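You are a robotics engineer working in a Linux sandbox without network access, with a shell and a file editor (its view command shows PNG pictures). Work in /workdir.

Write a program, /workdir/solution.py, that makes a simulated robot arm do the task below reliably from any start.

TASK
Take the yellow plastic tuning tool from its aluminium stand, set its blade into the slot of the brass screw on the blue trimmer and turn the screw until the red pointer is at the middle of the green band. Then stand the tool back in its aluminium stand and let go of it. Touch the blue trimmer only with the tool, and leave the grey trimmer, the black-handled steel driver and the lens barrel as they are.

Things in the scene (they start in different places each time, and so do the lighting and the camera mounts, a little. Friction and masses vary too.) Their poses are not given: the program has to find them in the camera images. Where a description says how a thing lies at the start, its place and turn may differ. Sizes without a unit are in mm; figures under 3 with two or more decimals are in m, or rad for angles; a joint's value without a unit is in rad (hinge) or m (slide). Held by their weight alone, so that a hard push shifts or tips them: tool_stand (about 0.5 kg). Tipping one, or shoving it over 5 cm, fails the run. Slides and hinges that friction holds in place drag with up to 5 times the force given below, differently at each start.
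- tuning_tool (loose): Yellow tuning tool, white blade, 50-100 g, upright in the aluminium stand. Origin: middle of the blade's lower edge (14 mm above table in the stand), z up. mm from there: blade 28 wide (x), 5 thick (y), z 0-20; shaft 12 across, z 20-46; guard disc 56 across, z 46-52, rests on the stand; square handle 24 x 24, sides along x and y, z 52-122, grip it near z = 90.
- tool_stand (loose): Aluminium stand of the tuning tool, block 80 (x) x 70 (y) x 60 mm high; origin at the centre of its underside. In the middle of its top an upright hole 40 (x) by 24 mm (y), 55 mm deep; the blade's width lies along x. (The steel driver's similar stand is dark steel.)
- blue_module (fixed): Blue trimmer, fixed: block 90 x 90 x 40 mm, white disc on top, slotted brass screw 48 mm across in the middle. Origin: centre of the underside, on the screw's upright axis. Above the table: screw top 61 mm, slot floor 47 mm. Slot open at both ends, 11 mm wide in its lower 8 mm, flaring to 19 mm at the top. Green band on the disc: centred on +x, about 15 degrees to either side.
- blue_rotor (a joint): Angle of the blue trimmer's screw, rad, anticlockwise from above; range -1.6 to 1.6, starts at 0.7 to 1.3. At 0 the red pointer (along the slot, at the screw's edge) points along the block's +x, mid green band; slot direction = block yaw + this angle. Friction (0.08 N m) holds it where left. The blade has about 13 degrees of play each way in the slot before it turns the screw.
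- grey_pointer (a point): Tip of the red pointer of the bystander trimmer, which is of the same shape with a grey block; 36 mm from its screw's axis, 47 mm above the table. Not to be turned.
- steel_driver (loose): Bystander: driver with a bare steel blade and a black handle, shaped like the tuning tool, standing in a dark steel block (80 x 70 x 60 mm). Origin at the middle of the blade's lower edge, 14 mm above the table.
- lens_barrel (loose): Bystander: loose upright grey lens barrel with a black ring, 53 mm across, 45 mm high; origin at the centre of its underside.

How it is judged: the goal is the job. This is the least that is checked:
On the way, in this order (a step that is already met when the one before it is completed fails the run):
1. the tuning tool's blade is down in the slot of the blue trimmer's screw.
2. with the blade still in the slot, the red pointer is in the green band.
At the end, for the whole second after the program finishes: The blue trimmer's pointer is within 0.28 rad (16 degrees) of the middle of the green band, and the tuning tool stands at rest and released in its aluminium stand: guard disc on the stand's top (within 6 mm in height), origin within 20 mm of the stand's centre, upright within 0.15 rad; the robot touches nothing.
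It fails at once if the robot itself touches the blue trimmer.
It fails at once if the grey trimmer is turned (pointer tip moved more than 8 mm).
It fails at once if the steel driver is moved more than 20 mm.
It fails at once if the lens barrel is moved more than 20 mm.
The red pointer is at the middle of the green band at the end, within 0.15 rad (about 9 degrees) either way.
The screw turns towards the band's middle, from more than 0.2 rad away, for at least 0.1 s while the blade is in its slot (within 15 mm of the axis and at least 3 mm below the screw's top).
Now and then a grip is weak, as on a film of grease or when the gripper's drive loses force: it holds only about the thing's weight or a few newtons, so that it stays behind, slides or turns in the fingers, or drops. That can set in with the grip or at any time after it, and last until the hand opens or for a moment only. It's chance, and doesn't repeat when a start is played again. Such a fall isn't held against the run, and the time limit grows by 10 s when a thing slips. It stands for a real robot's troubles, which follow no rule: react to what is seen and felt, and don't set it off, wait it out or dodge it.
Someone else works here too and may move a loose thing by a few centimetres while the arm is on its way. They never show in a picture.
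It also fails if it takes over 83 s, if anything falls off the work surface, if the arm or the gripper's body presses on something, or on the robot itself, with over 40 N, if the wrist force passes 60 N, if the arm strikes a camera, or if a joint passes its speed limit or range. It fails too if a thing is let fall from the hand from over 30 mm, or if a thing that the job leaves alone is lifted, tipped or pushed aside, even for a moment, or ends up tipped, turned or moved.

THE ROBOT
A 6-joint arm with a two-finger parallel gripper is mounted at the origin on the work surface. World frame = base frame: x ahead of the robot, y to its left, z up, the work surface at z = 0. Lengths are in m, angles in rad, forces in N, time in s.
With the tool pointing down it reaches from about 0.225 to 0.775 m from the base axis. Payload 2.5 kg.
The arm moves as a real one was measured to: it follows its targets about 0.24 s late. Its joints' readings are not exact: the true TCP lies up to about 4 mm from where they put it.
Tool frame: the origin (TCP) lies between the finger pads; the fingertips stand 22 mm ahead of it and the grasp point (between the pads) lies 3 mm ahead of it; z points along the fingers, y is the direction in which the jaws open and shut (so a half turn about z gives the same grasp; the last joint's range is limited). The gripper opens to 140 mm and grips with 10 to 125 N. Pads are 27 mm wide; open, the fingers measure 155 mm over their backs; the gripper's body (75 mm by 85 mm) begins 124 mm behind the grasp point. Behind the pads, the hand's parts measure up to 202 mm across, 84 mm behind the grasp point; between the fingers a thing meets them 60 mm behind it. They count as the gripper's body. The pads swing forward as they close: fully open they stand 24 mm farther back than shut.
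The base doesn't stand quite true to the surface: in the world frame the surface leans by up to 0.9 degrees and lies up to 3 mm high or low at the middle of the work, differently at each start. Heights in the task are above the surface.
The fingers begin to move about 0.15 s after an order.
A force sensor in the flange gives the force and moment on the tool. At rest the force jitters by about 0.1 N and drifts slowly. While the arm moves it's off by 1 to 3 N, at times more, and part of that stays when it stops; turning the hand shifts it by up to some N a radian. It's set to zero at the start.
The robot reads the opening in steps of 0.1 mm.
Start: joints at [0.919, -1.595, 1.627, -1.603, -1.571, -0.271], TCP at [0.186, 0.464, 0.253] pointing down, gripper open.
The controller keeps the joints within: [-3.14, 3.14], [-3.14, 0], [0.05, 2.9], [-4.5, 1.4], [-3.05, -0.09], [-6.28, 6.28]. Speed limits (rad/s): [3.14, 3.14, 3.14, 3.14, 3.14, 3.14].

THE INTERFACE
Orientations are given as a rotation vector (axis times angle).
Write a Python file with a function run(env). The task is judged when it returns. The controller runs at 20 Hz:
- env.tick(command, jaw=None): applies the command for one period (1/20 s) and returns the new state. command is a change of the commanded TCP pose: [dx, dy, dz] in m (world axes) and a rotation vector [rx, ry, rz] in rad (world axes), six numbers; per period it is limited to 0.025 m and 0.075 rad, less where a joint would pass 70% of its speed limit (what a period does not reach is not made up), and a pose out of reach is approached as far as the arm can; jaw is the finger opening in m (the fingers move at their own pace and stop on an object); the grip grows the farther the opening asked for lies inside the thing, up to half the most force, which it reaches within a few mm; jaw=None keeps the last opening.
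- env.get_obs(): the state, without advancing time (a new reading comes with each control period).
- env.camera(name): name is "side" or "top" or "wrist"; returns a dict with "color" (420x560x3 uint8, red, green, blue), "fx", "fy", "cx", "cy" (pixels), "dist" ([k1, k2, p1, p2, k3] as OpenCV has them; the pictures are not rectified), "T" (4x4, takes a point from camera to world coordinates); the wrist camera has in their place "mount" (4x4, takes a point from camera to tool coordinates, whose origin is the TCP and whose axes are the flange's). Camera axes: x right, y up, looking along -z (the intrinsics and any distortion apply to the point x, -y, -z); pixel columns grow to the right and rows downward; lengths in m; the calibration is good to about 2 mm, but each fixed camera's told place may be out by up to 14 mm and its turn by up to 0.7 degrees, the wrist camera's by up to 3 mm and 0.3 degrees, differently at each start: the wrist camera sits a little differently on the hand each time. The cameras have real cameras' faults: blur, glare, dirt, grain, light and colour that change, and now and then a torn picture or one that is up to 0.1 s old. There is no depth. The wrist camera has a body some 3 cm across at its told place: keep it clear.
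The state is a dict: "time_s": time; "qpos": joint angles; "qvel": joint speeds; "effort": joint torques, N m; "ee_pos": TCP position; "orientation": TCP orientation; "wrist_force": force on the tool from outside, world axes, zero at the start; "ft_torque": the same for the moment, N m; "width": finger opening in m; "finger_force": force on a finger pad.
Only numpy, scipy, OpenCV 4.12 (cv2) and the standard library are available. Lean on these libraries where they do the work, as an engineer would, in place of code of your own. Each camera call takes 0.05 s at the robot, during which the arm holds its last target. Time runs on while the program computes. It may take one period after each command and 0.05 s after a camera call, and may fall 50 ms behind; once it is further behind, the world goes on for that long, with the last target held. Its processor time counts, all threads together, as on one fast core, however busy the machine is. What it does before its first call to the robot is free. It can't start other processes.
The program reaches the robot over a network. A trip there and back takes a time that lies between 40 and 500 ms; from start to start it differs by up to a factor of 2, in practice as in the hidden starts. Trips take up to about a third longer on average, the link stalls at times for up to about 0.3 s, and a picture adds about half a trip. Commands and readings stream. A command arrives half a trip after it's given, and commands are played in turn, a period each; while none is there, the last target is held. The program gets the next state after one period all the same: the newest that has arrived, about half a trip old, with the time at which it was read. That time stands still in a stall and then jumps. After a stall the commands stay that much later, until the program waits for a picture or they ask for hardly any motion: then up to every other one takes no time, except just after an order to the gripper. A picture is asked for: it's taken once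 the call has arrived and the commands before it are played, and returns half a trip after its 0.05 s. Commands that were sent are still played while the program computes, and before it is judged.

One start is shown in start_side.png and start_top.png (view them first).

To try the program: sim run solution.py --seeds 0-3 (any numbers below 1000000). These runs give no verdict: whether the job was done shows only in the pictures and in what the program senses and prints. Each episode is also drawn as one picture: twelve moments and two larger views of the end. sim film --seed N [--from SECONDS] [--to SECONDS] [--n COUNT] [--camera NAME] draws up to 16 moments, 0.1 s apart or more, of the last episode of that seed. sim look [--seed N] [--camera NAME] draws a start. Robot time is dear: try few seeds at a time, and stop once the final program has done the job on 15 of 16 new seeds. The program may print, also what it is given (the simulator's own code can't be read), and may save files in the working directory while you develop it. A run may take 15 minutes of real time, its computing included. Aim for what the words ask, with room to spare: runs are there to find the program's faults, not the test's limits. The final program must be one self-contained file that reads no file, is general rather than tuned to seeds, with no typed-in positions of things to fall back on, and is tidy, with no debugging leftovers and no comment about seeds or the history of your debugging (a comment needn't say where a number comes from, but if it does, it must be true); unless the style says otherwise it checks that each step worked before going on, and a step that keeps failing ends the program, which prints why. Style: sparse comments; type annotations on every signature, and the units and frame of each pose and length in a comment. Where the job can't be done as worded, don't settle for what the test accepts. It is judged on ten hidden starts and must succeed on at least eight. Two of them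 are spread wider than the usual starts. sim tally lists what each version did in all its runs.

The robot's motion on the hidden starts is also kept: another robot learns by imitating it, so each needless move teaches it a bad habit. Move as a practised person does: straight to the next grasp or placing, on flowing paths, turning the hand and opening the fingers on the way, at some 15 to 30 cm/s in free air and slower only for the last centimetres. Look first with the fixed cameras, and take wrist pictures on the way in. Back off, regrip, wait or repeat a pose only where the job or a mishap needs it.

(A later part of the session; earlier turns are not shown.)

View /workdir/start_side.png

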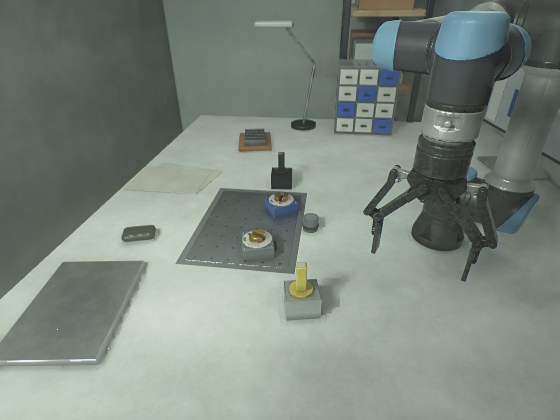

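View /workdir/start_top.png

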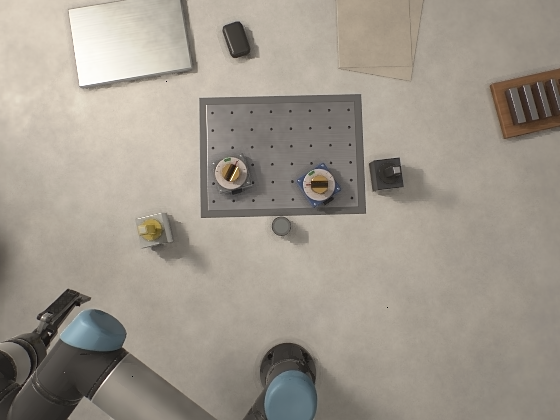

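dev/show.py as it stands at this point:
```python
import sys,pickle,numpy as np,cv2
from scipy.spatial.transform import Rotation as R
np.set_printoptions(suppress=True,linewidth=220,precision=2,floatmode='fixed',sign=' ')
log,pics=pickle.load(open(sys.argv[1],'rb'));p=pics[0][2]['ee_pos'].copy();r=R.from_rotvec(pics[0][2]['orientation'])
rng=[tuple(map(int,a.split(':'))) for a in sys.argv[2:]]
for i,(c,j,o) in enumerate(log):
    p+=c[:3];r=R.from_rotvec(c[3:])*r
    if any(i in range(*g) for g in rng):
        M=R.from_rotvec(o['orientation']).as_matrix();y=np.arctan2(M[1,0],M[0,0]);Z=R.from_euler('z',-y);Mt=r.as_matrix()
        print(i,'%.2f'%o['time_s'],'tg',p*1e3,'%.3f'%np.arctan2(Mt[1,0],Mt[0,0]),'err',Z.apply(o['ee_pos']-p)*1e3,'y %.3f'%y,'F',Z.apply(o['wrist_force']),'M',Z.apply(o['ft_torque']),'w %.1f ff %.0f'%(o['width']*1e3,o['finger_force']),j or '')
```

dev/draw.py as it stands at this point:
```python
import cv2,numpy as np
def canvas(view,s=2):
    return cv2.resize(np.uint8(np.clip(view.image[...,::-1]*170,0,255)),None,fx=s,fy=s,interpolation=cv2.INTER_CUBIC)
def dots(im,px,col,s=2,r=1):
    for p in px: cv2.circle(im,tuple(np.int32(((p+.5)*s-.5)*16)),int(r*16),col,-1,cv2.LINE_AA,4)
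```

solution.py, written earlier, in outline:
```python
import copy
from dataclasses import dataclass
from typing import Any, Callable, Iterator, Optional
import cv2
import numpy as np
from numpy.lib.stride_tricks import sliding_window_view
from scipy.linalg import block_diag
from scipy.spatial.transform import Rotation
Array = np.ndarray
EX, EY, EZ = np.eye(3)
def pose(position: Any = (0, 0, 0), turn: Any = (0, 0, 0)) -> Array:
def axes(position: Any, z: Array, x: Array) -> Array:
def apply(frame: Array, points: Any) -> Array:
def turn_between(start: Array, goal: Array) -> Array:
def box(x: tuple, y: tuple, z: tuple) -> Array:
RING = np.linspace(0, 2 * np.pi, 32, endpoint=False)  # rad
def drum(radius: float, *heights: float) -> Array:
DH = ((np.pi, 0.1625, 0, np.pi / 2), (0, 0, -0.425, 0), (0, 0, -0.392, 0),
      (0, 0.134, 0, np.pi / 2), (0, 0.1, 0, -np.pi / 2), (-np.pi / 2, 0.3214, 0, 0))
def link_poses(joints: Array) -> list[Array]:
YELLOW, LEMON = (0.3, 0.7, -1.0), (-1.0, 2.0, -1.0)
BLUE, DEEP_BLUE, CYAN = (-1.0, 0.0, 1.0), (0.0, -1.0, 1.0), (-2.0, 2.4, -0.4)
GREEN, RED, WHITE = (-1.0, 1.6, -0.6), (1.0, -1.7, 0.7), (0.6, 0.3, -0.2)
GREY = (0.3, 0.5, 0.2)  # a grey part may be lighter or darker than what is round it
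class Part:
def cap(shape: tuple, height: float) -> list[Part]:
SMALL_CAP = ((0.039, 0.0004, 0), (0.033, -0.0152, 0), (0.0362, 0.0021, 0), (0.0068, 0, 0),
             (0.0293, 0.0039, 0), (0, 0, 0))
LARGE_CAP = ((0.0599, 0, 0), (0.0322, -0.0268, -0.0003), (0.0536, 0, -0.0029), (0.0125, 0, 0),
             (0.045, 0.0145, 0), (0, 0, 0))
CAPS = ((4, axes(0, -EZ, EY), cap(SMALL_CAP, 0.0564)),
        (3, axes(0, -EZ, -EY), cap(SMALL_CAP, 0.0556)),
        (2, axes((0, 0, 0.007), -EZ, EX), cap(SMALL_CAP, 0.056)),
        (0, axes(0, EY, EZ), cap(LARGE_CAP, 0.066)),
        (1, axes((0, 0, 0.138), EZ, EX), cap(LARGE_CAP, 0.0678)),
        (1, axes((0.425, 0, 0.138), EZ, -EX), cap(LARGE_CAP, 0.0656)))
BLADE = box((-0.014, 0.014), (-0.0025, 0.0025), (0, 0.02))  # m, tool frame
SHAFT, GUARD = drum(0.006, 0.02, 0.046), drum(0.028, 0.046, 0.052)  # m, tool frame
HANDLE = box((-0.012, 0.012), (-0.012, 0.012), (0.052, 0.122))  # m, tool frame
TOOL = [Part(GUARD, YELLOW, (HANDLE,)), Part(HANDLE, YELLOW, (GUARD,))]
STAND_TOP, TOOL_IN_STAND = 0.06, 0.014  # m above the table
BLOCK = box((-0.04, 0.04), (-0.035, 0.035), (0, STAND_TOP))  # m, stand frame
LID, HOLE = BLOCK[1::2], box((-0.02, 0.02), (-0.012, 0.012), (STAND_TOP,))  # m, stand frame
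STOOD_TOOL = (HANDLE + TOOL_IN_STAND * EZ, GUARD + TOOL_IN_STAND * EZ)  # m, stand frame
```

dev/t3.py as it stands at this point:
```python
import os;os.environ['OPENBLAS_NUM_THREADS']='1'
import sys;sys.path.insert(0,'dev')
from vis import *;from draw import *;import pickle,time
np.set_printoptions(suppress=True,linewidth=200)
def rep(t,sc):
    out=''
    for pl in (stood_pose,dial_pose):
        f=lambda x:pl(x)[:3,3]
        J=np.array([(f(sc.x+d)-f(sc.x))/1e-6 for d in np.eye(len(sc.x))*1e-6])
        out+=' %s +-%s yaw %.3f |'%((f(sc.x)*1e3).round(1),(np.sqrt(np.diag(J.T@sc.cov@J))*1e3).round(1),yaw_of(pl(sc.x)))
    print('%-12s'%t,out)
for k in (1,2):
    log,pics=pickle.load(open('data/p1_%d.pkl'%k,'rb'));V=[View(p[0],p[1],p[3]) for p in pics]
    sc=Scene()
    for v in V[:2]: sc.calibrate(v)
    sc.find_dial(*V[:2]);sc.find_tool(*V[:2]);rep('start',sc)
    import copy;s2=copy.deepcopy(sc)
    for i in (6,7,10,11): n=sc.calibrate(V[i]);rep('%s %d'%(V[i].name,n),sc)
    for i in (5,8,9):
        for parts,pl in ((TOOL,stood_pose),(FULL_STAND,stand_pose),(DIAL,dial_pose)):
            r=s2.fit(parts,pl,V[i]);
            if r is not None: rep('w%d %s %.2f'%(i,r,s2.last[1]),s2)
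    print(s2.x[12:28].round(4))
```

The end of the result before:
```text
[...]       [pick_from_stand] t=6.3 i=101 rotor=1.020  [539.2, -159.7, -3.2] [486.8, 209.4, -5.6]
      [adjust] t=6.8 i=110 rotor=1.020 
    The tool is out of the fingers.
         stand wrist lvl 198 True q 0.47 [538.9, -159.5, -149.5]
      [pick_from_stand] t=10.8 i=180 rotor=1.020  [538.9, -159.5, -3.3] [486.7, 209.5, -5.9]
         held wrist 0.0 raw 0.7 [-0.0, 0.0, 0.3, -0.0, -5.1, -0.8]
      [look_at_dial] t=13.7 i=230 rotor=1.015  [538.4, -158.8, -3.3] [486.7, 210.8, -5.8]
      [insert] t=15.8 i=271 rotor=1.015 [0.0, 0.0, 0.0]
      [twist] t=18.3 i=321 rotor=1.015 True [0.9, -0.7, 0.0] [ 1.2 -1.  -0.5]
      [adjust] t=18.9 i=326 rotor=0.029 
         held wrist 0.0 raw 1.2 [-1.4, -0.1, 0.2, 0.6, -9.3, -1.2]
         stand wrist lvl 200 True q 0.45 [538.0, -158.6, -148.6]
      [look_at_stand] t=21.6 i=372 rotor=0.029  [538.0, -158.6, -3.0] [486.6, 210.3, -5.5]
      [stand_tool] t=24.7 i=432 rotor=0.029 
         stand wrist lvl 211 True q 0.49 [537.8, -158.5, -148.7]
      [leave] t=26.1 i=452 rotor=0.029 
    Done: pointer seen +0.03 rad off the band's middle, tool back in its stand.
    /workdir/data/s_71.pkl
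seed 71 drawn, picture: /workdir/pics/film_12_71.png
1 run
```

```bash
cd /workdir; python3 dev/show.py data/s_12.pkl 68:122 188:200:2 244:275 556:585:2| cut -c1-200; echo; python3 dev/show.py data/s_71.pkl 88:145 | cut -c1-200
```

```text
68 5.28 tg [ 592.01  142.23  109.16] -0.323 err [ 0.45 -0.08 50.01] y -0.323 F [-0.18  1.41  0.63] M [-0.01 -0.00  0.05] w 70.0 ff 0 
69 5.33 tg [ 592.01  142.23  106.59] -0.323 err [ 0.43 -0.03 45.67] y -0.323 F [-0.54  0.96 -0.24] M [-0.02 -0.01  0.03] w 70.0 ff 0 
70 5.38 tg [ 592.01  142.23  105.49] -0.323 err [  0.42   0.01  41.59] y -0.323 F [-0.56  1.42  0.52] M [ 0.02 -0.00  0.02] w 70.0 ff 0 
71 5.42 tg [ 592.01  142.23  105.24] -0.323 err [  0.40   0.06  35.44] y -0.323 F [-1.21  1.48 -0.04] M [-0.02 -0.03  0.05] w 70.0 ff 0 
72 5.47 tg [ 592.01  142.23  105.24] -0.323 err [  0.41   0.07  30.13] y -0.323 F [-0.73  0.82  0.46] M [-0.01 -0.02  0.01] w 70.0 ff 0 
73 5.52 tg [ 592.01  142.23  105.24] -0.323 err [  0.35   0.04  23.88] y -0.323 F [-0.37  1.13  0.34] M [ 0.00 -0.03  0.03] w 70.0 ff 0 
74 5.56 tg [ 592.01  142.23  105.24] -0.323 err [  0.29   0.04  19.08] y -0.323 F [-0.50  1.24 -0.01] M [-0.01 -0.01  0.03] w 70.0 ff 0 0.015
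75 5.62 tg [ 592.01  142.23  105.24] -0.323 err [  0.18   0.02  13.27] y -0.323 F [-0.68  0.80 -0.76] M [-0.00 -0.00  0.04] w 70.0 ff 0 0.015
76 5.67 tg [ 592.01  142.23  105.24] -0.323 err [ 0.10  0.01  8.83] y -0.323 F [-0.62  1.01 -1.00] M [-0.03 -0.01  0.03] w 70.0 ff 0 0.015
77 5.73 tg [ 592.01  142.23  105.24] -0.323 err [ 0.06 -0.01  5.78] y -0.323 F [-0.61  1.28 -0.80] M [-0.05 -0.02  0.03] w 70.0 ff 0 0.015
78 5.78 tg [ 592.01  142.23  105.24] -0.323 err [ 0.07  0.02  4.20] y -0.323 F [-0.64  1.35  0.22] M [-0.01 -0.03  0.04] w 70.0 ff 0 0.015
79 5.83 tg [ 592.01  142.23  105.24] -0.323 err [ 0.02  0.02  2.66] y -0.323 F [-0.20  0.84  0.41] M [ 0.01 -0.02  0.04] w 70.0 ff 0 0.015
80 5.88 tg [ 592.01  142.23  105.24] -0.323 err [ 0.02  0.00  1.79] y -0.323 F [ 0.08  0.85  0.32] M [ 0.02 -0.02  0.02] w 69.1 ff 0 0.015
81 5.93 tg [ 592.01  142.23  105.24] -0.323 err [ 0.02 -0.04  1.17] y -0.323 F [-0.15  1.38  0.34] M [-0.02  0.00  0.02] w 58.1 ff 0 0.015
82 5.97 tg [ 592.01  142.23  105.24] -0.323 err [ 0.02 -0.01  0.90] y -0.323 F [ 0.02  1.59  0.47] M [-0.02 -0.01  0.03] w 49.7 ff 0 0.015
83 6.01 tg [ 592.01  142.23  105.24] -0.323 err [ 0.01 -0.02  0.62] y -0.323 F [-0.07  1.33  0.45] M [-0.04 -0.01  0.02] w 39.3 ff 0 0.015
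84 6.05 tg [ 592.01  142.23  105.24] -0.323 err [-0.01 -0.02  0.44] y -0.323 F [-0.17  1.76  0.50] M [-0.04  0.01  0.02] w 28.9 ff 0 0.015
85 6.12 tg [ 592.01  142.23  105.24] -0.323 err [ 0.22  0.07  0.55] y -0.323 F [ 0.00  1.56  4.46] M [-0.05  0.07  0.01] w 22.9 ff 61 0.015
86 6.18 tg [ 592.01  142.23  105.43] -0.323 err [ 0.22  0.10  0.33] y -0.323 F [-0.39  1.50  5.70] M [-0.12  0.20  0.01] w 22.9 ff 61 
87 6.22 tg [ 592.01  142.23  106.30] -0.323 err [ 0.25  0.09 -0.51] y -0.323 F [-0.67  1.34  5.97] M [-0.16  0.25  0.00] w 22.9 ff 61 
88 6.28 tg [ 592.01  142.23  108.46] -0.323 err [ 0.28  0.09 -2.66] y -0.323 F [-0.67  1.21  6.32] M [-0.18  0.29  0.01] w 22.9 ff 62 
89 6.33 tg [ 592.01  142.23  112.40] -0.323 err [ 0.30  0.05 -6.61] y -0.323 F [-0.65  1.26  6.43] M [-0.20  0.32  0.01] w 22.9 ff 62 
90 6.38 tg [ 592.01  142.23  118.32] -0.323 err [  0.29   0.04 -12.53] y -0.323 F [-0.83  1.31  6.80] M [-0.21  0.35  0.01] w 22.9 ff 62 
91 6.42 tg [ 592.01  142.23  126.02] -0.323 err [  0.26   0.07 -20.23] y -0.323 F [-0.56  1.19  6.24] M [-0.18  0.31  0.02] w 22.9 ff 62 
92 6.47 tg [ 592.01  142.23  135.01] -0.323 err [  0.25   0.06 -29.19] y -0.323 F [ 0.21  1.53  4.53] M [-0.09  0.11 -0.00] w 22.9 ff 61 
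93 6.53 tg [ 592.01  142.23  144.68] -0.323 err [  0.13   0.01 -38.80] y -0.323 F [ 0.00  1.21 -0.34] M [-0.00  0.02  0.02] w 22.9 ff 61 
94 6.58 tg [ 591.90  141.99  154.55] -0.322 err [ -0.04   0.20 -48.18] y -0.323 F [-0.20  1.08 -1.04] M [-0.02  0.00  0.01] w 22.9 ff 61 
95 6.63 tg [ 591.38  140.91  164.41] -0.318 err [  0.03   1.38 -56.24] y -0.323 F [ 0.04  0.99 -1.00] M [-0.02 -0.01  0.01] w 22.9 ff 61 
96 6.67 tg [ 590.08  138.24  174.27] -0.309 err [  0.40   4.30 -63.89] y -0.323 F [-0.29  0.99 -1.11] M [-0.01  0.00  0.03] w 22.9 ff 61 
97 6.72 tg [ 587.72  133.35  184.13] -0.291 err [  1.13   9.71 -69.85] y -0.323 F [-0.05  1.38 -1.08] M [-0.05 -0.01  0.03] w 22.9 ff 61 
98 6.76 tg [ 584.17  126.02  193.99] -0.265 err [  2.20  17.83 -76.33] y -0.323 F [-0.29  1.61 -0.70] M [-0.04 -0.01  0.02] w 22.9 ff 61 
99 6.80 tg [ 579.55  116.47  203.86] -0.231 err [  3.62  28.32 -81.26] y -0.323 F [ 0.03  2.10 -1.47] M [-0.05  0.04  0.02] w 22.9 ff 61 
100 6.88 tg [ 574.16  105.33  213.53] -0.191 err [  5.41  40.54 -80.14] y -0.322 F [-0.65  1.59 -1.59] M [ 0.00 -0.04  0.04] w 22.9 ff 61 
101 6.93 tg [ 568.36   93.34  222.52] -0.148 err [  7.29  53.28 -79.51] y -0.321 F [-0.01  2.68 -0.98] M [ 0.03  0.00  0.01] w 22.9 ff 61 
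102 6.97 tg [ 562.44   81.12  230.22] -0.105 err [  9.24  65.81 -79.92] y -0.317 F [ 0.12  2.57 -1.39] M [ 0.05  0.01  0.03] w 22.9 ff 61 
103 7.01 tg [ 556.53   68.90  236.14] -0.061 err [ 11.25  77.97 -79.78] y -0.313 F [-0.19  2.63 -1.07] M [ 0.09 -0.01  0.02] w 22.9 ff 61 
104 7.03 tg [ 550.61   56.68  240.08] -0.017 err [ 13.31  90.52 -80.65] y -0.310 F [-0.00  2.38 -1.25] M [ 0.08 -0.02  0.02] w 22.9 ff 61 
105 7.13 tg [ 544.70   44.46  242.25] 0.026 err [ 17.12  93.38 -62.28] y -0.277 F [-0.66  2.19 -0.34] M [ 0.13 -0.02  0.01] w 22.9 ff 62 
106 7.16 tg [ 538.78   32.23  243.12] 0.070 err [ 20.09 102.98 -58.39] y -0.265 F [-1.61  1.80 -1.19] M [ 0.13 -0.05  0.03] w 22.9 ff 62 
107 7.22 tg [ 532.87   20.01  243.30] 0.114 err [ 24.57 104.04 -45.82] y -0.228 F [-1.04  1.81 -0.58] M [ 0.06 -0.03  0.06] w 23.7 ff 19 
108 7.28 tg [ 528.14   10.24  243.45] 0.149 err [ 28.36 102.57 -35.69] y -0.193 F [-0.96  1.88 -0.19] M [-0.03 -0.02  0.03] w 23.9 ff 6 
109 7.33 tg [ 524.59    2.90  243.57] 0.175 err [ 31.13  99.68 -28.09] y -0.160 F [ 0.41  1.12 -1.50] M [ 0.00 -0.01 -0.00] w 22.6 ff 68 
110 7.38 tg [522.22  -1.99 243.64] 0.192 err [ 32.86  93.33 -21.45] y -0.126 F [ 0.51  2.08  0.71] M [ 0.01 -0.01  0.01] w 22.6 ff 66 
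111 7.42 tg [521.04  -4.43 243.68] 0.201 err [ 33.31  85.72 -16.68] y -0.095 F [ 0.88  1.01  1.30] M [ 0.01 -0.01  0.03] w 22.6 ff 66 
112 7.48 tg [521.15  -4.19 243.68] 0.200 err [ 31.59  70.77 -11.23] y -0.049 F [ 0.06  2.26  0.02] M [-0.02 -0.04  0.03] w 22.6 ff 66 
113 7.53 tg [521.67  -3.10 243.68] 0.196 err [28.55 56.92 -7.80] y -0.009 F [ 0.53  1.47  0.16] M [-0.04 -0.01  0.04] w 22.6 ff 66 
114 7.58 tg [522.95  -0.38 243.68] 0.187 err [24.27 44.01 -5.70] y 0.024 F [ 0.38  1.21  0.05] M [-0.12  0.01  0.03] w 22.6 ff 66 
115 7.62 tg [ 525.29    4.58  243.68] 0.169 err [18.17 29.69 -4.09] y 0.055 F [-1.06  0.65  1.11] M [-0.10  0.03  0.03] w 22.6 ff 66 
116 7.66 tg [ 528.80   12.03  243.68] 0.143 err [10.16 14.20 -2.88] y 0.084 F [-0.04  0.41 -0.49] M [-0.16  0.10 -0.00] w 22.6 ff 66 
117 7.72 tg [ 533.37   21.71  243.68] 0.109 err [-1.14 -4.29 -1.81] y 0.119 F [-1.00  0.55 -0.66] M [-0.18  0.07  0.05] w 22.6 ff 66 
118 7.77 tg [ 538.71   33.03  243.68] 0.069 err [-12.34 -20.60  -1.16] y 0.142 F [ 0.01  0.20 -0.55] M [-0.19  0.11  0.01] w 22.6 ff 66 
119 7.83 tg [ 544.45   45.20  243.68] 0.026 err [-23.94 -36.15  -0.73] y 0.161 F [-0.39  0.62 -0.46] M [-0.18  0.12  0.01] w 22.6 ff 66 
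120 7.88 tg [ 550.31   57.60  243.68] -0.018 err [-34.19 -49.58  -0.37] y 0.172 F [-0.08  0.17 -0.80] M [-0.17  0.11  0.01] w 22.6 ff 66 
121 7.92 tg [ 556.16   70.01  243.51] -0.061 err [-42.70 -61.17  -0.14] y 0.174 F [-0.70 -0.01 -0.53] M [-0.18  0.11  0.02] w 22.6 ff 66 
188 11.68 tg [ 590.87  143.20  110.88] -0.323 err [ 1.11  0.25 -0.23] y -0.323 F [-10.39  -2.25  40.29] M [-1.51  3.46  0.01] w 22.6 ff 71 
190 11.77 tg [ 590.87  143.20  110.88] -0.323 err [ 1.29  0.35 -0.32] y -0.323 F [-11.96  -3.30  46.98] M [-1.77  4.02  0.01] w 22.6 ff 72 0.07
192 11.85 tg [ 590.87  143.20  110.88] -0.323 err [ 1.20  0.33 -0.19] y -0.323 F [-6.29 -1.23 31.68] M [-1.00  2.26  0.03] w 22.6 ff 70 0.07
194 11.98 tg [ 590.87  143.20  110.88] -0.323 err [ 0.90  0.32  0.15] y -0.323 F [  0.21   2.23  12.76] M [ 0.22  0.04  0.04] w 22.6 ff 68 0.07
196 12.07 tg [ 590.87  143.20  110.88] -0.323 err [ 0.66  0.29  0.26] y -0.323 F [ 0.22  1.51  1.70] M [-0.03 -0.07  0.03] w 23.4 ff 31 0.07
198 12.18 tg [ 590.87  143.20  110.88] -0.323 err [ 0.03 -0.04 -0.30] y -0.323 F [-0.05  1.23  0.25] M [-0.03  0.02  0.01] w 49.1 ff 0 0.07
244 15.24 tg [ 592.86  140.50  103.59] -0.328 err [  0.19   0.08  17.97] y -0.328 F [-0.64  1.21 -0.21] M [ 0.02 -0.01  0.03] w 70.0 ff 0 0.015
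245 15.28 tg [ 592.86  140.50  103.59] -0.328 err [  0.14   0.06  13.91] y -0.328 F [ 0.03  1.13 -0.25] M [-0.02  0.01  0.03] w 70.0 ff 0 0.015
246 15.33 tg [ 592.86  140.50  103.59] -0.328 err [ 0.10  0.03  9.91] y -0.328 F [-0.10  1.17 -0.32] M [-0.03  0.01  0.02] w 70.0 ff 0 0.015
247 15.39 tg [ 592.86  140.50  103.59] -0.328 err [ 0.04  0.01  6.44] y -0.328 F [-0.19  1.73 -0.19] M [-0.03 -0.00  0.03] w 70.0 ff 0 0.015
248 15.43 tg [ 592.86  140.50  103.59] -0.328 err [ 0.04 -0.03  4.72] y -0.328 F [-0.61  2.19 -0.20] M [-0.04 -0.01  0.02] w 70.0 ff 0 0.015
249 15.48 tg [ 592.86  140.50  103.59] -0.328 err [ 0.05  0.01  3.22] y -0.328 F [-0.29  1.89  0.29] M [-0.00 -0.00  0.02] w 70.0 ff 0 0.015
250 15.53 tg [ 592.86  140.50  103.59] -0.328 err [ 0.03 -0.02  2.15] y -0.328 F [-0.54  1.25  0.40] M [ 0.00 -0.04  0.04] w 70.0 ff 0 0.015
251 15.58 tg [ 592.86  140.50  103.59] -0.328 err [ 0.00 -0.05  1.40] y -0.328 F [-0.44  1.61  0.23] M [-0.02 -0.03  0.02] w 60.1 ff 0 0.015
252 15.61 tg [ 592.86  140.50  103.59] -0.328 err [ 0.00  0.01  1.16] y -0.328 F [-0.79  1.86  0.51] M [-0.03 -0.04  0.06] w 53.9 ff 0 0.015
253 15.68 tg [ 592.86  140.50  103.59] -0.328 err [ 0.00  0.00  0.63] y -0.328 F [-0.63  1.60  0.56] M [-0.02 -0.03  0.05] w 35.2 ff 0 0.015
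254 15.73 tg [ 592.86  140.50  103.59] -0.328 err [ 0.07  0.03  0.49] y -0.328 F [-4.79 -4.01 21.18] M [-1.39  1.03  0.04] w 23.2 ff 39 0.015
255 15.78 tg [ 592.86  140.50  103.59] -0.328 err [ 0.26  0.03  0.63] y -0.328 F [-1.33  0.58  4.48] M [-0.13  0.10  0.05] w 22.9 ff 61 0.015
256 15.84 tg [ 592.86  140.50  103.78] -0.328 err [ 0.26 -0.00  0.38] y -0.328 F [-1.61  0.32  5.81] M [-0.23  0.24  0.05] w 22.9 ff 61 
257 15.89 tg [ 592.86  140.50  104.66] -0.328 err [ 0.26  0.05 -0.48] y -0.328 F [-1.83  0.25  6.06] M [-0.26  0.30  0.05] w 22.9 ff 62 
258 15.93 tg [ 592.86  140.50  106.83] -0.328 err [ 0.28  0.02 -2.67] y -0.328 F [-0.65  1.50  2.03] M [ 0.01 -0.10  0.06] w 22.9 ff 62 
259 15.98 tg [ 592.86  140.50  110.80] -0.328 err [ 0.29  0.02 -6.67] y -0.328 F [-1.84  0.33  5.79] M [-0.27  0.18  0.05] w 22.9 ff 62 
260 16.03 tg [ 592.86  140.50  116.76] -0.328 err [  0.26   0.01 -12.74] y -0.328 F [-0.67  1.21  2.89] M [-0.06 -0.13  0.06] w 23.7 ff 23 
261 16.07 tg [ 592.86  140.50  121.52] -0.328 err [  0.21   0.00 -17.62] y -0.328 F [-0.74  1.31  2.10] M [-0.03 -0.14  0.06] w 23.7 ff 19 
262 16.13 tg [ 592.86  140.50  125.09] -0.328 err [  0.15   0.04 -21.21] y -0.328 F [-0.56  1.21  1.10] M [ 0.06 -0.17  0.05] w 23.7 ff 18 
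263 16.18 tg [ 592.86  140.50  127.48] -0.328 err [  0.03  -0.04 -23.43] y -0.328 F [-0.68  1.51 -0.65] M [-0.00 -0.01  0.05] w 23.7 ff 18 
264 16.23 tg [ 592.86  140.50  128.67] -0.328 err [ -0.09  -0.04 -24.01] y -0.328 F [-0.31  1.32 -0.93] M [-0.01  0.00  0.03] w 23.7 ff 18 
265 16.29 tg [ 592.86  140.50  128.84] -0.328 err [ -0.11  -0.10 -22.31] y -0.328 F [-0.01  1.12 -1.39] M [-0.02  0.02  0.02] w 23.7 ff 18 
266 16.33 tg [ 592.86  140.50  129.66] -0.328 err [ -0.13  -0.05 -21.01] y -0.328 F [-0.36  1.19 -1.06] M [-0.02  0.00  0.03] w 23.7 ff 18 
267 16.38 tg [ 592.86  140.50  131.70] -0.328 err [ -0.06  -0.06 -19.88] y -0.328 F [-0.26  1.25 -0.75] M [-0.00 -0.03  0.03] w 23.7 ff 18 
268 16.43 tg [ 592.86  140.50  135.42] -0.328 err [ -0.00  -0.02 -20.69] y -0.328 F [-0.27  1.02 -1.37] M [-0.02 -0.00  0.04] w 23.7 ff 18 
269 16.49 tg [ 592.86  140.50  140.99] -0.328 err [  0.07  -0.00 -21.95] y -0.328 F [-0.62  1.59 -0.76] M [-0.04 -0.01  0.04] w 23.7 ff 18 
270 16.54 tg [ 592.85  140.56  148.25] -0.328 err [  0.15  -0.02 -26.43] y -0.328 F [-0.34  1.61 -0.52] M [-0.04 -0.01  0.03] w 23.7 ff 18 
271 16.58 tg [ 592.78  140.74  156.72] -0.328 err [  0.28  -0.15 -33.02] y -0.328 F [-0.09  1.46 -1.20] M [-0.05  0.01  0.04] w 23.7 ff 18 
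272 16.63 tg [ 592.66  141.09  165.83] -0.327 err [  0.43  -0.48 -40.32] y -0.328 F [-0.62  1.57 -1.04] M [-0.02 -0.01  0.04] w 23.7 ff 18 
273 16.69 tg [ 592.50  141.57  175.13] -0.327 err [  0.70  -0.89 -47.48] y -0.328 F [ 0.20  0.79 -0.56] M [-0.01  0.00  0.00] w 23.7 ff 18 
274 16.73 tg [ 592.31  142.11  184.42] -0.326 err [  1.00  -1.36 -54.94] y -0.328 F [ 0.01  1.37 -1.52] M [-0.06  0.02  0.03] w 23.7 ff 18 
556 33.06 tg [ 591.07  141.52  103.95] -0.328 err [  0.22   0.06  18.19] y -0.328 F [-0.69  0.69  0.23] M [-0.01  0.00  0.04] w 70.0 ff 0 0.015
558 33.13 tg [ 591.07  141.52  103.95] -0.328 err [  0.13   0.05  11.89] y -0.328 F [-0.27  1.59  0.13] M [-0.01 -0.01  0.04] w 70.0 ff 0 0.015
560 33.26 tg [ 591.07  141.52  103.95] -0.328 err [ 0.02 -0.03  4.91] y -0.328 F [-0.35  1.21 -0.16] M [-0.03  0.01  0.03] w 70.0 ff 0 0.015
562 33.35 tg [ 591.07  141.52  103.95] -0.328 err [-0.00  0.02  2.43] y -0.328 F [-0.58  1.63 -0.21] M [-0.03  0.00  0.05] w 66.0 ff 0 0.015
564 33.47 tg [ 591.07  141.52  103.95] -0.328 err [ 0.01 -0.03  0.93] y -0.328 F [-0.56  1.20  0.35] M [ 0.00 -0.02  0.04] w 37.3 ff 0 0.015
566 33.56 tg [ 591.07  141.52  103.95] -0.328 err [ 0.24  0.03  0.80] y -0.328 F [ 0.30  0.16  6.25] M [-0.33  0.04  0.02] w 22.9 ff 62 0.015
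568 33.67 tg [ 591.07  141.52  105.01] -0.328 err [ 0.30  0.05 -0.29] y -0.328 F [-1.39  0.07  7.52] M [-0.40  0.50  0.03] w 22.9 ff 62 
570 33.76 tg [ 591.07  141.52  111.15] -0.328 err [ 0.33  0.02 -6.46] y -0.328 F [-1.52 -0.33  8.19] M [-0.46  0.61  0.03] w 22.9 ff 62 
572 33.87 tg [ 591.07  141.52  124.86] -0.328 err [  0.29   0.04 -20.17] y -0.328 F [-2.09 -0.35  8.00] M [-0.48  0.64  0.04] w 22.9 ff 62 
574 33.96 tg [ 591.07  141.52  143.64] -0.328 err [  0.22   0.01 -38.88] y -0.328 F [-0.30  0.92  2.65] M [-0.13  0.08  0.03] w 22.9 ff 61 
576 34.06 tg [ 590.44  140.21  163.48] -0.323 err [  0.04   1.36 -57.52] y -0.328 F [-0.23  1.19 -1.58] M [-0.01  0.01  0.03] w 22.9 ff 61 
578 34.16 tg [ 586.81  132.65  183.33] -0.296 err [  1.04   9.66 -71.75] y -0.328 F [-0.66  1.73 -2.08] M [-0.04 -0.01  0.05] w 22.9 ff 61 
580 34.25 tg [ 578.72  115.78  203.18] -0.235 err [  3.39  28.30 -81.78] y -0.328 F [-0.12  1.65 -1.09] M [-0.05  0.00  0.03] w 22.9 ff 61 
582 34.36 tg [ 567.63   92.67  221.96] -0.152 err [  6.74  53.52 -84.24] y -0.327 F [-0.86  1.63 -1.06] M [ 0.02 -0.02  0.04] w 22.9 ff 61 
584 34.44 tg [ 555.90   68.25  235.66] -0.065 err [ 10.49  78.56 -83.33] y -0.320 F [-0.35  2.11 -1.04] M [ 0.08 -0.01  0.01] w 22.9 ff 61 

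88 5.76 tg [ 540.25 -160.26  101.80] -0.166 err [ 0.28 -0.08 24.14] y -0.166 F [-2.72 -1.80  0.87] M [-0.09  0.12 -0.10] w 70.0 ff 0 0.015
89 5.82 tg [ 540.25 -160.26  101.80] -0.166 err [ 0.19 -0.09 17.54] y -0.166 F [-1.58 -1.22  0.24] M [-0.05  0.08 -0.06] w 70.0 ff 0 0.015
90 5.87 tg [ 540.25 -160.26  101.80] -0.166 err [ 0.14 -0.06 12.80] y -0.166 F [-1.25 -1.23 -0.01] M [-0.05  0.07 -0.06] w 70.0 ff 0 0.015
91 5.92 tg [ 540.25 -160.26  101.80] -0.166 err [ 0.06 -0.05  9.00] y -0.166 F [-1.74 -1.13  0.53] M [-0.07  0.07 -0.06] w 70.0 ff 0 0.015
92 5.97 tg [ 540.25 -160.26  101.80] -0.166 err [-0.00 -0.02  6.19] y -0.166 F [-1.35 -1.70  0.14] M [-0.08  0.07 -0.07] w 70.0 ff 0 0.015
93 6.02 tg [ 540.25 -160.26  101.80] -0.166 err [-0.00 -0.02  4.27] y -0.166 F [-1.12 -1.00 -0.07] M [-0.06  0.07 -0.05] w 70.0 ff 0 0.015
94 6.06 tg [ 540.25 -160.26  101.80] -0.166 err [ 0.02 -0.01  3.09] y -0.166 F [-1.58 -1.26  0.41] M [-0.07  0.05 -0.06] w 70.0 ff 0 0.015
95 6.11 tg [ 540.25 -160.26  101.80] -0.166 err [-0.05  0.04  1.97] y -0.166 F [-1.33 -1.35  0.29] M [-0.06  0.05 -0.06] w 69.1 ff 0 0.015
96 6.17 tg [ 540.25 -160.26  101.80] -0.166 err [-0.03  0.01  1.27] y -0.166 F [-0.88 -1.24  0.33] M [-0.06  0.05 -0.05] w 56.0 ff 0 0.015
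97 6.22 tg [ 540.25 -160.26  101.80] -0.166 err [-0.00 -0.01  0.85] y -0.166 F [-0.96 -1.26  0.34] M [-0.05  0.04 -0.03] w 43.5 ff 0 0.015
98 6.26 tg [ 540.25 -160.26  101.80] -0.166 err [-0.03 -0.00  0.60] y -0.166 F [-1.04 -1.39  0.57] M [-0.06  0.05 -0.05] w 33.1 ff 0 0.015
99 6.28 tg [ 540.25 -160.26  101.80] -0.166 err [-0.03  0.00  0.48] y -0.166 F [-1.50 -1.48  0.51] M [-0.07  0.05 -0.05] w 26.8 ff 0 0.015
100 6.33 tg [ 540.25 -160.26  101.80] -0.166 err [ 0.19 -0.07  0.65] y -0.166 F [-0.48 -1.22  0.08] M [-0.08 -0.13 -0.06] w 23.0 ff 61 0.015
101 6.42 tg [ 540.25 -160.26  101.99] -0.166 err [ 0.21 -0.05  0.34] y -0.166 F [-2.51 -0.80  6.47] M [ 0.14  0.46 -0.08] w 23.0 ff 62 
102 6.47 tg [ 540.25 -160.26  102.84] -0.166 err [ 0.22 -0.08 -0.48] y -0.166 F [-3.01 -0.91  7.06] M [ 0.16  0.57 -0.07] w 23.0 ff 62 
103 6.51 tg [ 540.25 -160.26  104.94] -0.166 err [ 0.24 -0.07 -2.64] y -0.166 F [-2.57 -0.77  6.44] M [ 0.10  0.44 -0.08] w 23.0 ff 62 
104 6.55 tg [ 540.25 -160.26  108.79] -0.166 err [ 0.24 -0.08 -6.45] y -0.166 F [-1.29 -1.53  0.81] M [-0.08 -0.03 -0.08] w 23.3 ff 43 
105 6.59 tg [ 540.25 -160.26  114.56] -0.166 err [  0.18  -0.05 -12.42] y -0.166 F [-1.23 -1.19  1.78] M [-0.08 -0.02 -0.09] w 23.9 ff 10 
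106 6.67 tg [ 540.25 -160.26  119.18] -0.166 err [  0.02  -0.04 -17.28] y -0.166 F [-2.01 -1.73  0.66] M [-0.11  0.07 -0.09] w 24.0 ff 4 
107 6.72 tg [ 540.25 -160.26  122.65] -0.166 err [  0.01  -0.05 -20.78] y -0.166 F [-1.35 -1.94  0.24] M [-0.10  0.07 -0.10] w 24.0 ff 3 
108 6.77 tg [ 540.25 -160.26  124.95] -0.166 err [ -0.04  -0.00 -23.05] y -0.166 F [-1.58 -1.45 -0.40] M [-0.08  0.09 -0.07] w 24.0 ff 3 
109 6.78 tg [ 540.25 -160.26  126.11] -0.166 err [ -0.09   0.02 -24.19] y -0.166 F [-1.74 -1.84 -0.34] M [-0.08  0.08 -0.09] w 24.0 ff 3 
110 6.87 tg [ 540.25 -160.26  126.29] -0.166 err [ -0.12  -0.01 -23.07] y -0.166 F [-1.55 -2.08 -0.92] M [-0.10  0.08 -0.07] w 24.0 ff 3 
111 6.92 tg [ 540.25 -160.26  127.11] -0.166 err [ -0.15   0.03 -22.26] y -0.166 F [-1.64 -1.20 -0.43] M [-0.07  0.09 -0.07] w 24.0 ff 3 
112 6.97 tg [ 540.25 -160.26  129.16] -0.166 err [ -0.14   0.04 -21.31] y -0.166 F [-1.42 -1.12 -0.46] M [ 0.02  0.09 -0.05] w 24.0 ff 3 
113 7.02 tg [ 540.25 -160.26  132.91] -0.166 err [ -0.06   0.04 -22.37] y -0.166 F [-0.44 -1.12 -0.22] M [ 0.03  0.03 -0.03] w 24.0 ff 3 
114 7.06 tg [ 540.25 -160.26  138.52] -0.166 err [  0.02   0.02 -25.21] y -0.166 F [-1.06 -1.07 -0.60] M [ 0.04  0.07 -0.06] w 24.0 ff 2 
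115 7.12 tg [ 540.22 -160.21  145.83] -0.166 err [  0.11  -0.04 -28.92] y -0.166 F [-0.70 -1.24 -0.87] M [ 0.02  0.05 -0.06] w 23.9 ff 3 
116 7.16 tg [ 540.09 -160.07  154.36] -0.165 err [  0.28  -0.17 -35.27] y -0.166 F [-1.38 -1.50 -0.63] M [ 0.04  0.10 -0.08] w 23.9 ff 3 
117 7.21 tg [ 539.86 -159.79  163.54] -0.163 err [  0.56  -0.39 -42.27] y -0.166 F [-1.36 -1.19 -0.07] M [ 0.01  0.08 -0.05] w 23.9 ff 3 
118 7.27 tg [ 539.53 -159.40  172.90] -0.160 err [  0.91  -0.72 -49.53] y -0.166 F [-1.14 -1.06 -0.72] M [ 0.02  0.06 -0.04] w 23.9 ff 3 
119 7.32 tg [ 539.17 -158.97  182.26] -0.157 err [  1.25  -1.07 -57.11] y -0.166 F [-1.51 -1.22 -0.90] M [-0.00  0.08 -0.06] w 23.9 ff 3 
120 7.36 tg [ 538.84 -158.58  191.62] -0.154 err [  1.62  -1.41 -64.58] y -0.166 F [-1.00 -1.27 -1.27] M [ 0.01  0.07 -0.06] w 23.9 ff 3 
121 7.42 tg [ 538.60 -158.30  200.98] -0.152 err [  1.84  -1.61 -70.38] y -0.166 F [-1.19 -0.89 -1.47] M [ 0.01  0.08 -0.06] w 23.9 ff 3 
122 7.47 tg [ 538.48 -158.15  210.00] -0.151 err [  1.99  -1.72 -75.15] y -0.166 F [-1.55 -0.92 -1.33] M [ 0.01  0.10 -0.08] w 23.9 ff 3 
123 7.51 tg [ 538.44 -158.11  217.80] -0.151 err [  2.02  -1.75 -78.55] y -0.166 F [-0.83 -1.52 -0.46] M [-0.00  0.07 -0.07] w 23.9 ff 3 
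124 7.57 tg [ 538.44 -158.11  223.28] -0.151 err [  2.02  -1.66 -76.62] y -0.165 F [-0.61 -1.83 -0.98] M [-0.05  0.07 -0.07] w 23.8 ff 3 
125 7.61 tg [ 538.44 -158.11  225.56] -0.151 err [  1.97  -1.61 -72.86] y -0.164 F [-0.40 -2.44 -0.90] M [-0.07  0.06 -0.06] w 23.8 ff 3 
126 7.67 tg [ 538.44 -158.11  224.30] -0.151 err [  1.85  -1.43 -62.39] y -0.162 F [-1.12 -1.22 -0.25] M [-0.07  0.05 -0.07] w 15.6 ff 0 
127 7.71 tg [ 538.44 -158.11  223.30] -0.151 err [  1.69  -1.25 -54.45] y -0.160 F [-0.87 -1.16 -0.92] M [-0.02  0.05 -0.04] w 15.1 ff 0 
128 7.76 tg [ 538.44 -158.11  222.55] -0.151 err [  1.50  -1.04 -45.02] y -0.158 F [-0.95 -1.77  0.01] M [-0.05  0.08 -0.06] w 15.0 ff 0 
129 7.82 tg [ 538.44 -158.11  222.04] -0.151 err [  1.31  -0.81 -34.27] y -0.156 F [-0.87 -1.25  0.82] M [-0.03  0.09 -0.06] w 15.0 ff 0 
130 7.87 tg [ 538.44 -158.11  221.79] -0.151 err [  1.14  -0.68 -25.59] y -0.155 F [-0.82 -0.97  0.39] M [-0.02  0.08 -0.06] w 15.0 ff 0 
131 7.92 tg [ 538.48 -158.14  221.79] -0.151 err [  0.97  -0.55 -17.98] y -0.154 F [-1.76 -1.71  0.82] M [-0.05  0.08 -0.07] w 15.0 ff 0 0.07
132 7.97 tg [ 538.63 -158.26  221.62] -0.152 err [  0.70  -0.33 -11.56] y -0.153 F [-1.39 -1.20  0.69] M [-0.04  0.07 -0.08] w 15.0 ff 0 0.07
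133 8.01 tg [ 538.90 -158.49  220.83] -0.154 err [ 0.25 -0.07 -7.00] y -0.152 F [-0.98 -1.77  0.15] M [-0.05  0.04 -0.04] w 15.0 ff 0 0.07
134 8.07 tg [ 539.28 -158.80  218.86] -0.157 err [-0.37  0.31 -1.46] y -0.152 F [-1.26 -0.73 -0.15] M [-0.02  0.06 -0.03] w 15.0 ff 0 0.07
135 8.12 tg [ 539.70 -159.15  215.26] -0.160 err [-1.01  0.64  3.88] y -0.152 F [-1.63 -1.99 -0.53] M [-0.06  0.11 -0.09] w 15.0 ff 0 0.07
136 8.14 tg [ 540.08 -159.46  209.86] -0.163 err [-1.50  0.93  9.90] y -0.151 F [-1.36 -1.64 -0.58] M [-0.05  0.10 -0.06] w 15.0 ff 0 0.07
137 8.19 tg [ 540.35 -159.69  203.00] -0.165 err [-1.91  1.19 17.56] y -0.151 F [-1.44 -1.94 -0.28] M [-0.06  0.08 -0.07] w 15.0 ff 0 0.07
138 8.26 tg [ 540.49 -159.81  195.59] -0.166 err [-2.18  1.29 25.51] y -0.151 F [-1.08 -1.33 -0.46] M [-0.03  0.09 -0.08] w 15.0 ff 0 0.07
139 8.32 tg [ 540.53 -159.84  188.74] -0.166 err [-2.15  1.26 32.56] y -0.152 F [-1.40 -1.49 -0.18] M [-0.06  0.08 -0.07] w 27.0 ff 0 0.07
140 8.37 tg [ 540.53 -159.84  183.34] -0.166 err [-2.07  1.20 37.76] y -0.153 F [-1.43 -1.53  0.16] M [-0.04  0.09 -0.06] w 39.4 ff 0 0.07
141 8.41 tg [ 540.53 -159.84  179.74] -0.166 err [-1.89  1.10 40.84] y -0.154 F [-1.30 -1.37  0.31] M [-0.03  0.10 -0.07] w 49.8 ff 0 0.07
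142 8.43 tg [ 540.53 -159.84  177.77] -0.166 err [-1.80  1.08 42.43] y -0.154 F [-1.47 -1.40  0.35] M [-0.04  0.08 -0.07] w 54.0 ff 0 0.07
143 8.51 tg [ 540.53 -159.84  176.97] -0.166 err [-1.30  0.75 39.84] y -0.157 F [-1.20 -1.56  1.38] M [-0.05  0.07 -0.07] w 69.6 ff 0 0.07
144 8.56 tg [ 540.53 -159.84  176.80] -0.166 err [-0.91  0.58 36.57] y -0.159 F [-1.58 -0.91  1.11] M [-0.04  0.10 -0.09] w 70.0 ff 0 0.07
```

```bash
cd /workdir; cat > dev/replay.py <<'E'
import os;os.environ['OPENBLAS_NUM_THREADS']='1'
import sys;sys.path[:0]=['dev','.']
import pickle,numpy as np,cv2,solution as S
from solution import *
from draw import *
class Env:
    def __init__(s,f): s.log,s.pics=pickle.load(open(f,'rb'));s.i=0;s.k=0;s.o=s.pics[0][2]
    def get_obs(s): return s.o
    def tick(s,c,jaw=None):
        if s.i>=len(s.log): raise EOFError
        if s.k<len(s.pics) and s.i>=s.pics[s.k][4]: return s.o
        s.o=s.log[s.i][2];s.i+=1;return s.o
    def camera(s,n):
        while s.k<len(s.pics) and s.pics[s.k][0]!=n: s.k+=1
        if s.k>=len(s.pics): raise EOFError
        p=s.pics[s.k];s.k+=1;s.o=p[3];s.i=p[4];return p[1]
tiles=[]
of=Scene.fit
def hook(sel):
    def fit(self,parts,place,view,covers=None,**k):
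        self.quality=-1
        r=of(self,parts,place,view,covers,**k)
        if sel(self,parts,place,view,k):
            z=2 if view.name=='wrist' else 5
            im=canvas(view,z);cv=self.covers(view) if covers is None else covers
            rel=self.relative(place,view)
            for c in cv: cv2.polylines(im,[np.int32((cv2.convexHull(np.float32(c))+.5)*z)],True,(255,255,0),1)
            for l in outlines(parts,view,rel,cv): dots(im,l.pixels,(0,0,255),z,1)
            c=view.project(apply(rel,[0,0,.05]))*z
            t=cv2.getRectSubPix(im,(320,320),tuple(map(float,c)));cv2.putText(t,'%s %s %.2f'%(place.__name__[:5],r,self.quality),(3,15),0,.5,(0,255,255));tiles.append(t)
        return r
    Scene.fit=fit
def save(n=6):
    T=tiles+[np.zeros_like(tiles[0])]*(-len(tiles)%n)
    cv2.imwrite('dev/m.png',np.vstack([np.hstack(T[i:i+n]) for i in range(0,len(T),n)]))
if __name__=='__main__':
    name=sys.argv[1]
    last=[None]
    def sel(sc,parts,place,view,k):
        if place.__name__!=name or last[0] is view: return False
        last[0]=view;return True
    hook(sel)
    for s in sys.argv[2:]:
        try: S.run(Env('data/s_%s.pkl'%s))
        except EOFError: pass
    save()
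E
python3 dev/replay.py held_pose 12 19 5 2 3 18 71;python3 dev/show.py data/s_12.pkl 172:190:2 408:425:2| cut -c1-200
```

View /workdir/dev/m.png

```text
Done: pointer turned by feel to the band's middle, tool back in its stand.
Done: pointer seen +0.04 rad off the band's middle, tool back in its stand.
Done: pointer seen +0.06 rad off the band's middle, tool back in its stand.
Done: pointer seen +0.03 rad off the band's middle, tool back in its stand.
Done: pointer seen +0.01 rad off the band's middle, tool back in its stand.
Done: pointer seen +0.01 rad off the band's middle, tool back in its stand.
The tool is out of the fingers.
Done: pointer seen +0.03 rad off the band's middle, tool back in its stand.
172 10.87 tg [ 590.83  143.07  117.48] -0.323 err [  0.07   0.00  26.97] y -0.323 F [-0.46  1.02  0.02] M [ 0.03 -0.01  0.02] w 22.6 ff 66 
174 10.97 tg [ 590.83  143.07  111.82] -0.323 err [  0.05   0.00  27.27] y -0.323 F [-0.35  1.38  0.47] M [ 0.01 -0.03  0.05] w 22.6 ff 66 
176 11.07 tg [ 590.83  143.07  109.19] -0.323 err [  0.07   0.03  24.22] y -0.323 F [-0.03  1.66 -0.14] M [-0.03  0.01  0.03] w 22.6 ff 66 
178 11.16 tg [ 590.83  143.07  108.18] -0.323 err [  0.08   0.01  19.01] y -0.323 F [ 0.06  0.31 -0.73] M [ 0.04  0.00  0.03] w 22.6 ff 66 
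180 11.28 tg [ 590.83  143.07  107.29] -0.323 err [ 0.00 -0.01 11.77] y -0.323 F [-0.88  1.22 -0.37] M [ 0.02 -0.04  0.03] w 22.6 ff 66 
182 11.38 tg [ 590.83  143.07  106.49] -0.323 err [-0.02 -0.05  8.04] y -0.323 F [-0.58  1.30 -0.71] M [-0.01 -0.01  0.02] w 22.6 ff 66 
184 11.47 tg [ 590.83  143.07  106.05] -0.323 err [-0.03 -0.04  5.25] y -0.323 F [-0.94  0.95  0.64] M [-0.00 -0.02  0.04] w 22.6 ff 66 
186 11.57 tg [ 590.87  143.20  110.88] -0.323 err [ 0.65  0.04 -0.07] y -0.323 F [-6.04 -1.38 26.54] M [-0.93  2.12  0.03] w 22.6 ff 69 
188 11.68 tg [ 590.87  143.20  110.88] -0.323 err [ 1.11  0.25 -0.23] y -0.323 F [-10.39  -2.25  40.29] M [-1.51  3.46  0.01] w 22.6 ff 71 
408 24.52 tg [ 591.06  141.07  103.73] -0.330 err [ 0.01  0.00  1.10] y -0.330 F [ 0.02  0.90  0.63] M [-0.00 -0.01  0.00] w 51.8 ff 0 0.015
410 24.63 tg [ 591.06  141.07  103.73] -0.330 err [ 0.03  0.04  0.46] y -0.330 F [-3.98 -4.16 20.36] M [-1.46  0.96  0.04] w 23.2 ff 39 0.015
412 24.73 tg [ 591.06  141.07  103.92] -0.330 err [ 0.25  0.02  0.39] y -0.330 F [-0.67  0.62  6.20] M [-0.22  0.25  0.04] w 22.9 ff 61 
414 24.83 tg [ 591.06  141.07  106.97] -0.330 err [ 0.26  0.03 -2.66] y -0.330 F [-0.12  1.96  2.73] M [-0.00 -0.09  0.04] w 22.9 ff 62 
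416 24.94 tg [ 591.06  141.07  116.88] -0.330 err [  0.23   0.04 -12.74] y -0.330 F [-0.07  1.74  2.29] M [-0.01 -0.09  0.03] w 23.7 ff 17 
418 25.02 tg [ 591.06  141.07  125.21] -0.330 err [  0.15   0.01 -21.22] y -0.330 F [ 0.44  1.72  1.34] M [ 0.06 -0.12  0.03] w 23.8 ff 13 
420 25.13 tg [ 591.06  141.07  128.78] -0.330 err [ -0.09  -0.05 -23.96] y -0.330 F [-0.47  1.63 -0.93] M [-0.01 -0.02  0.04] w 23.8 ff 13 
422 25.23 tg [ 591.06  141.07  129.78] -0.330 err [ -0.11  -0.08 -20.98] y -0.330 F [-1.09  1.27 -1.71] M [-0.02 -0.01  0.05] w 23.8 ff 13 
424 25.33 tg [ 591.06  141.07  135.53] -0.330 err [  0.02  -0.04 -20.12] y -0.330 F [-0.63  0.69 -1.16] M [-0.04 -0.03  0.05] w 23.8 ff 13
```

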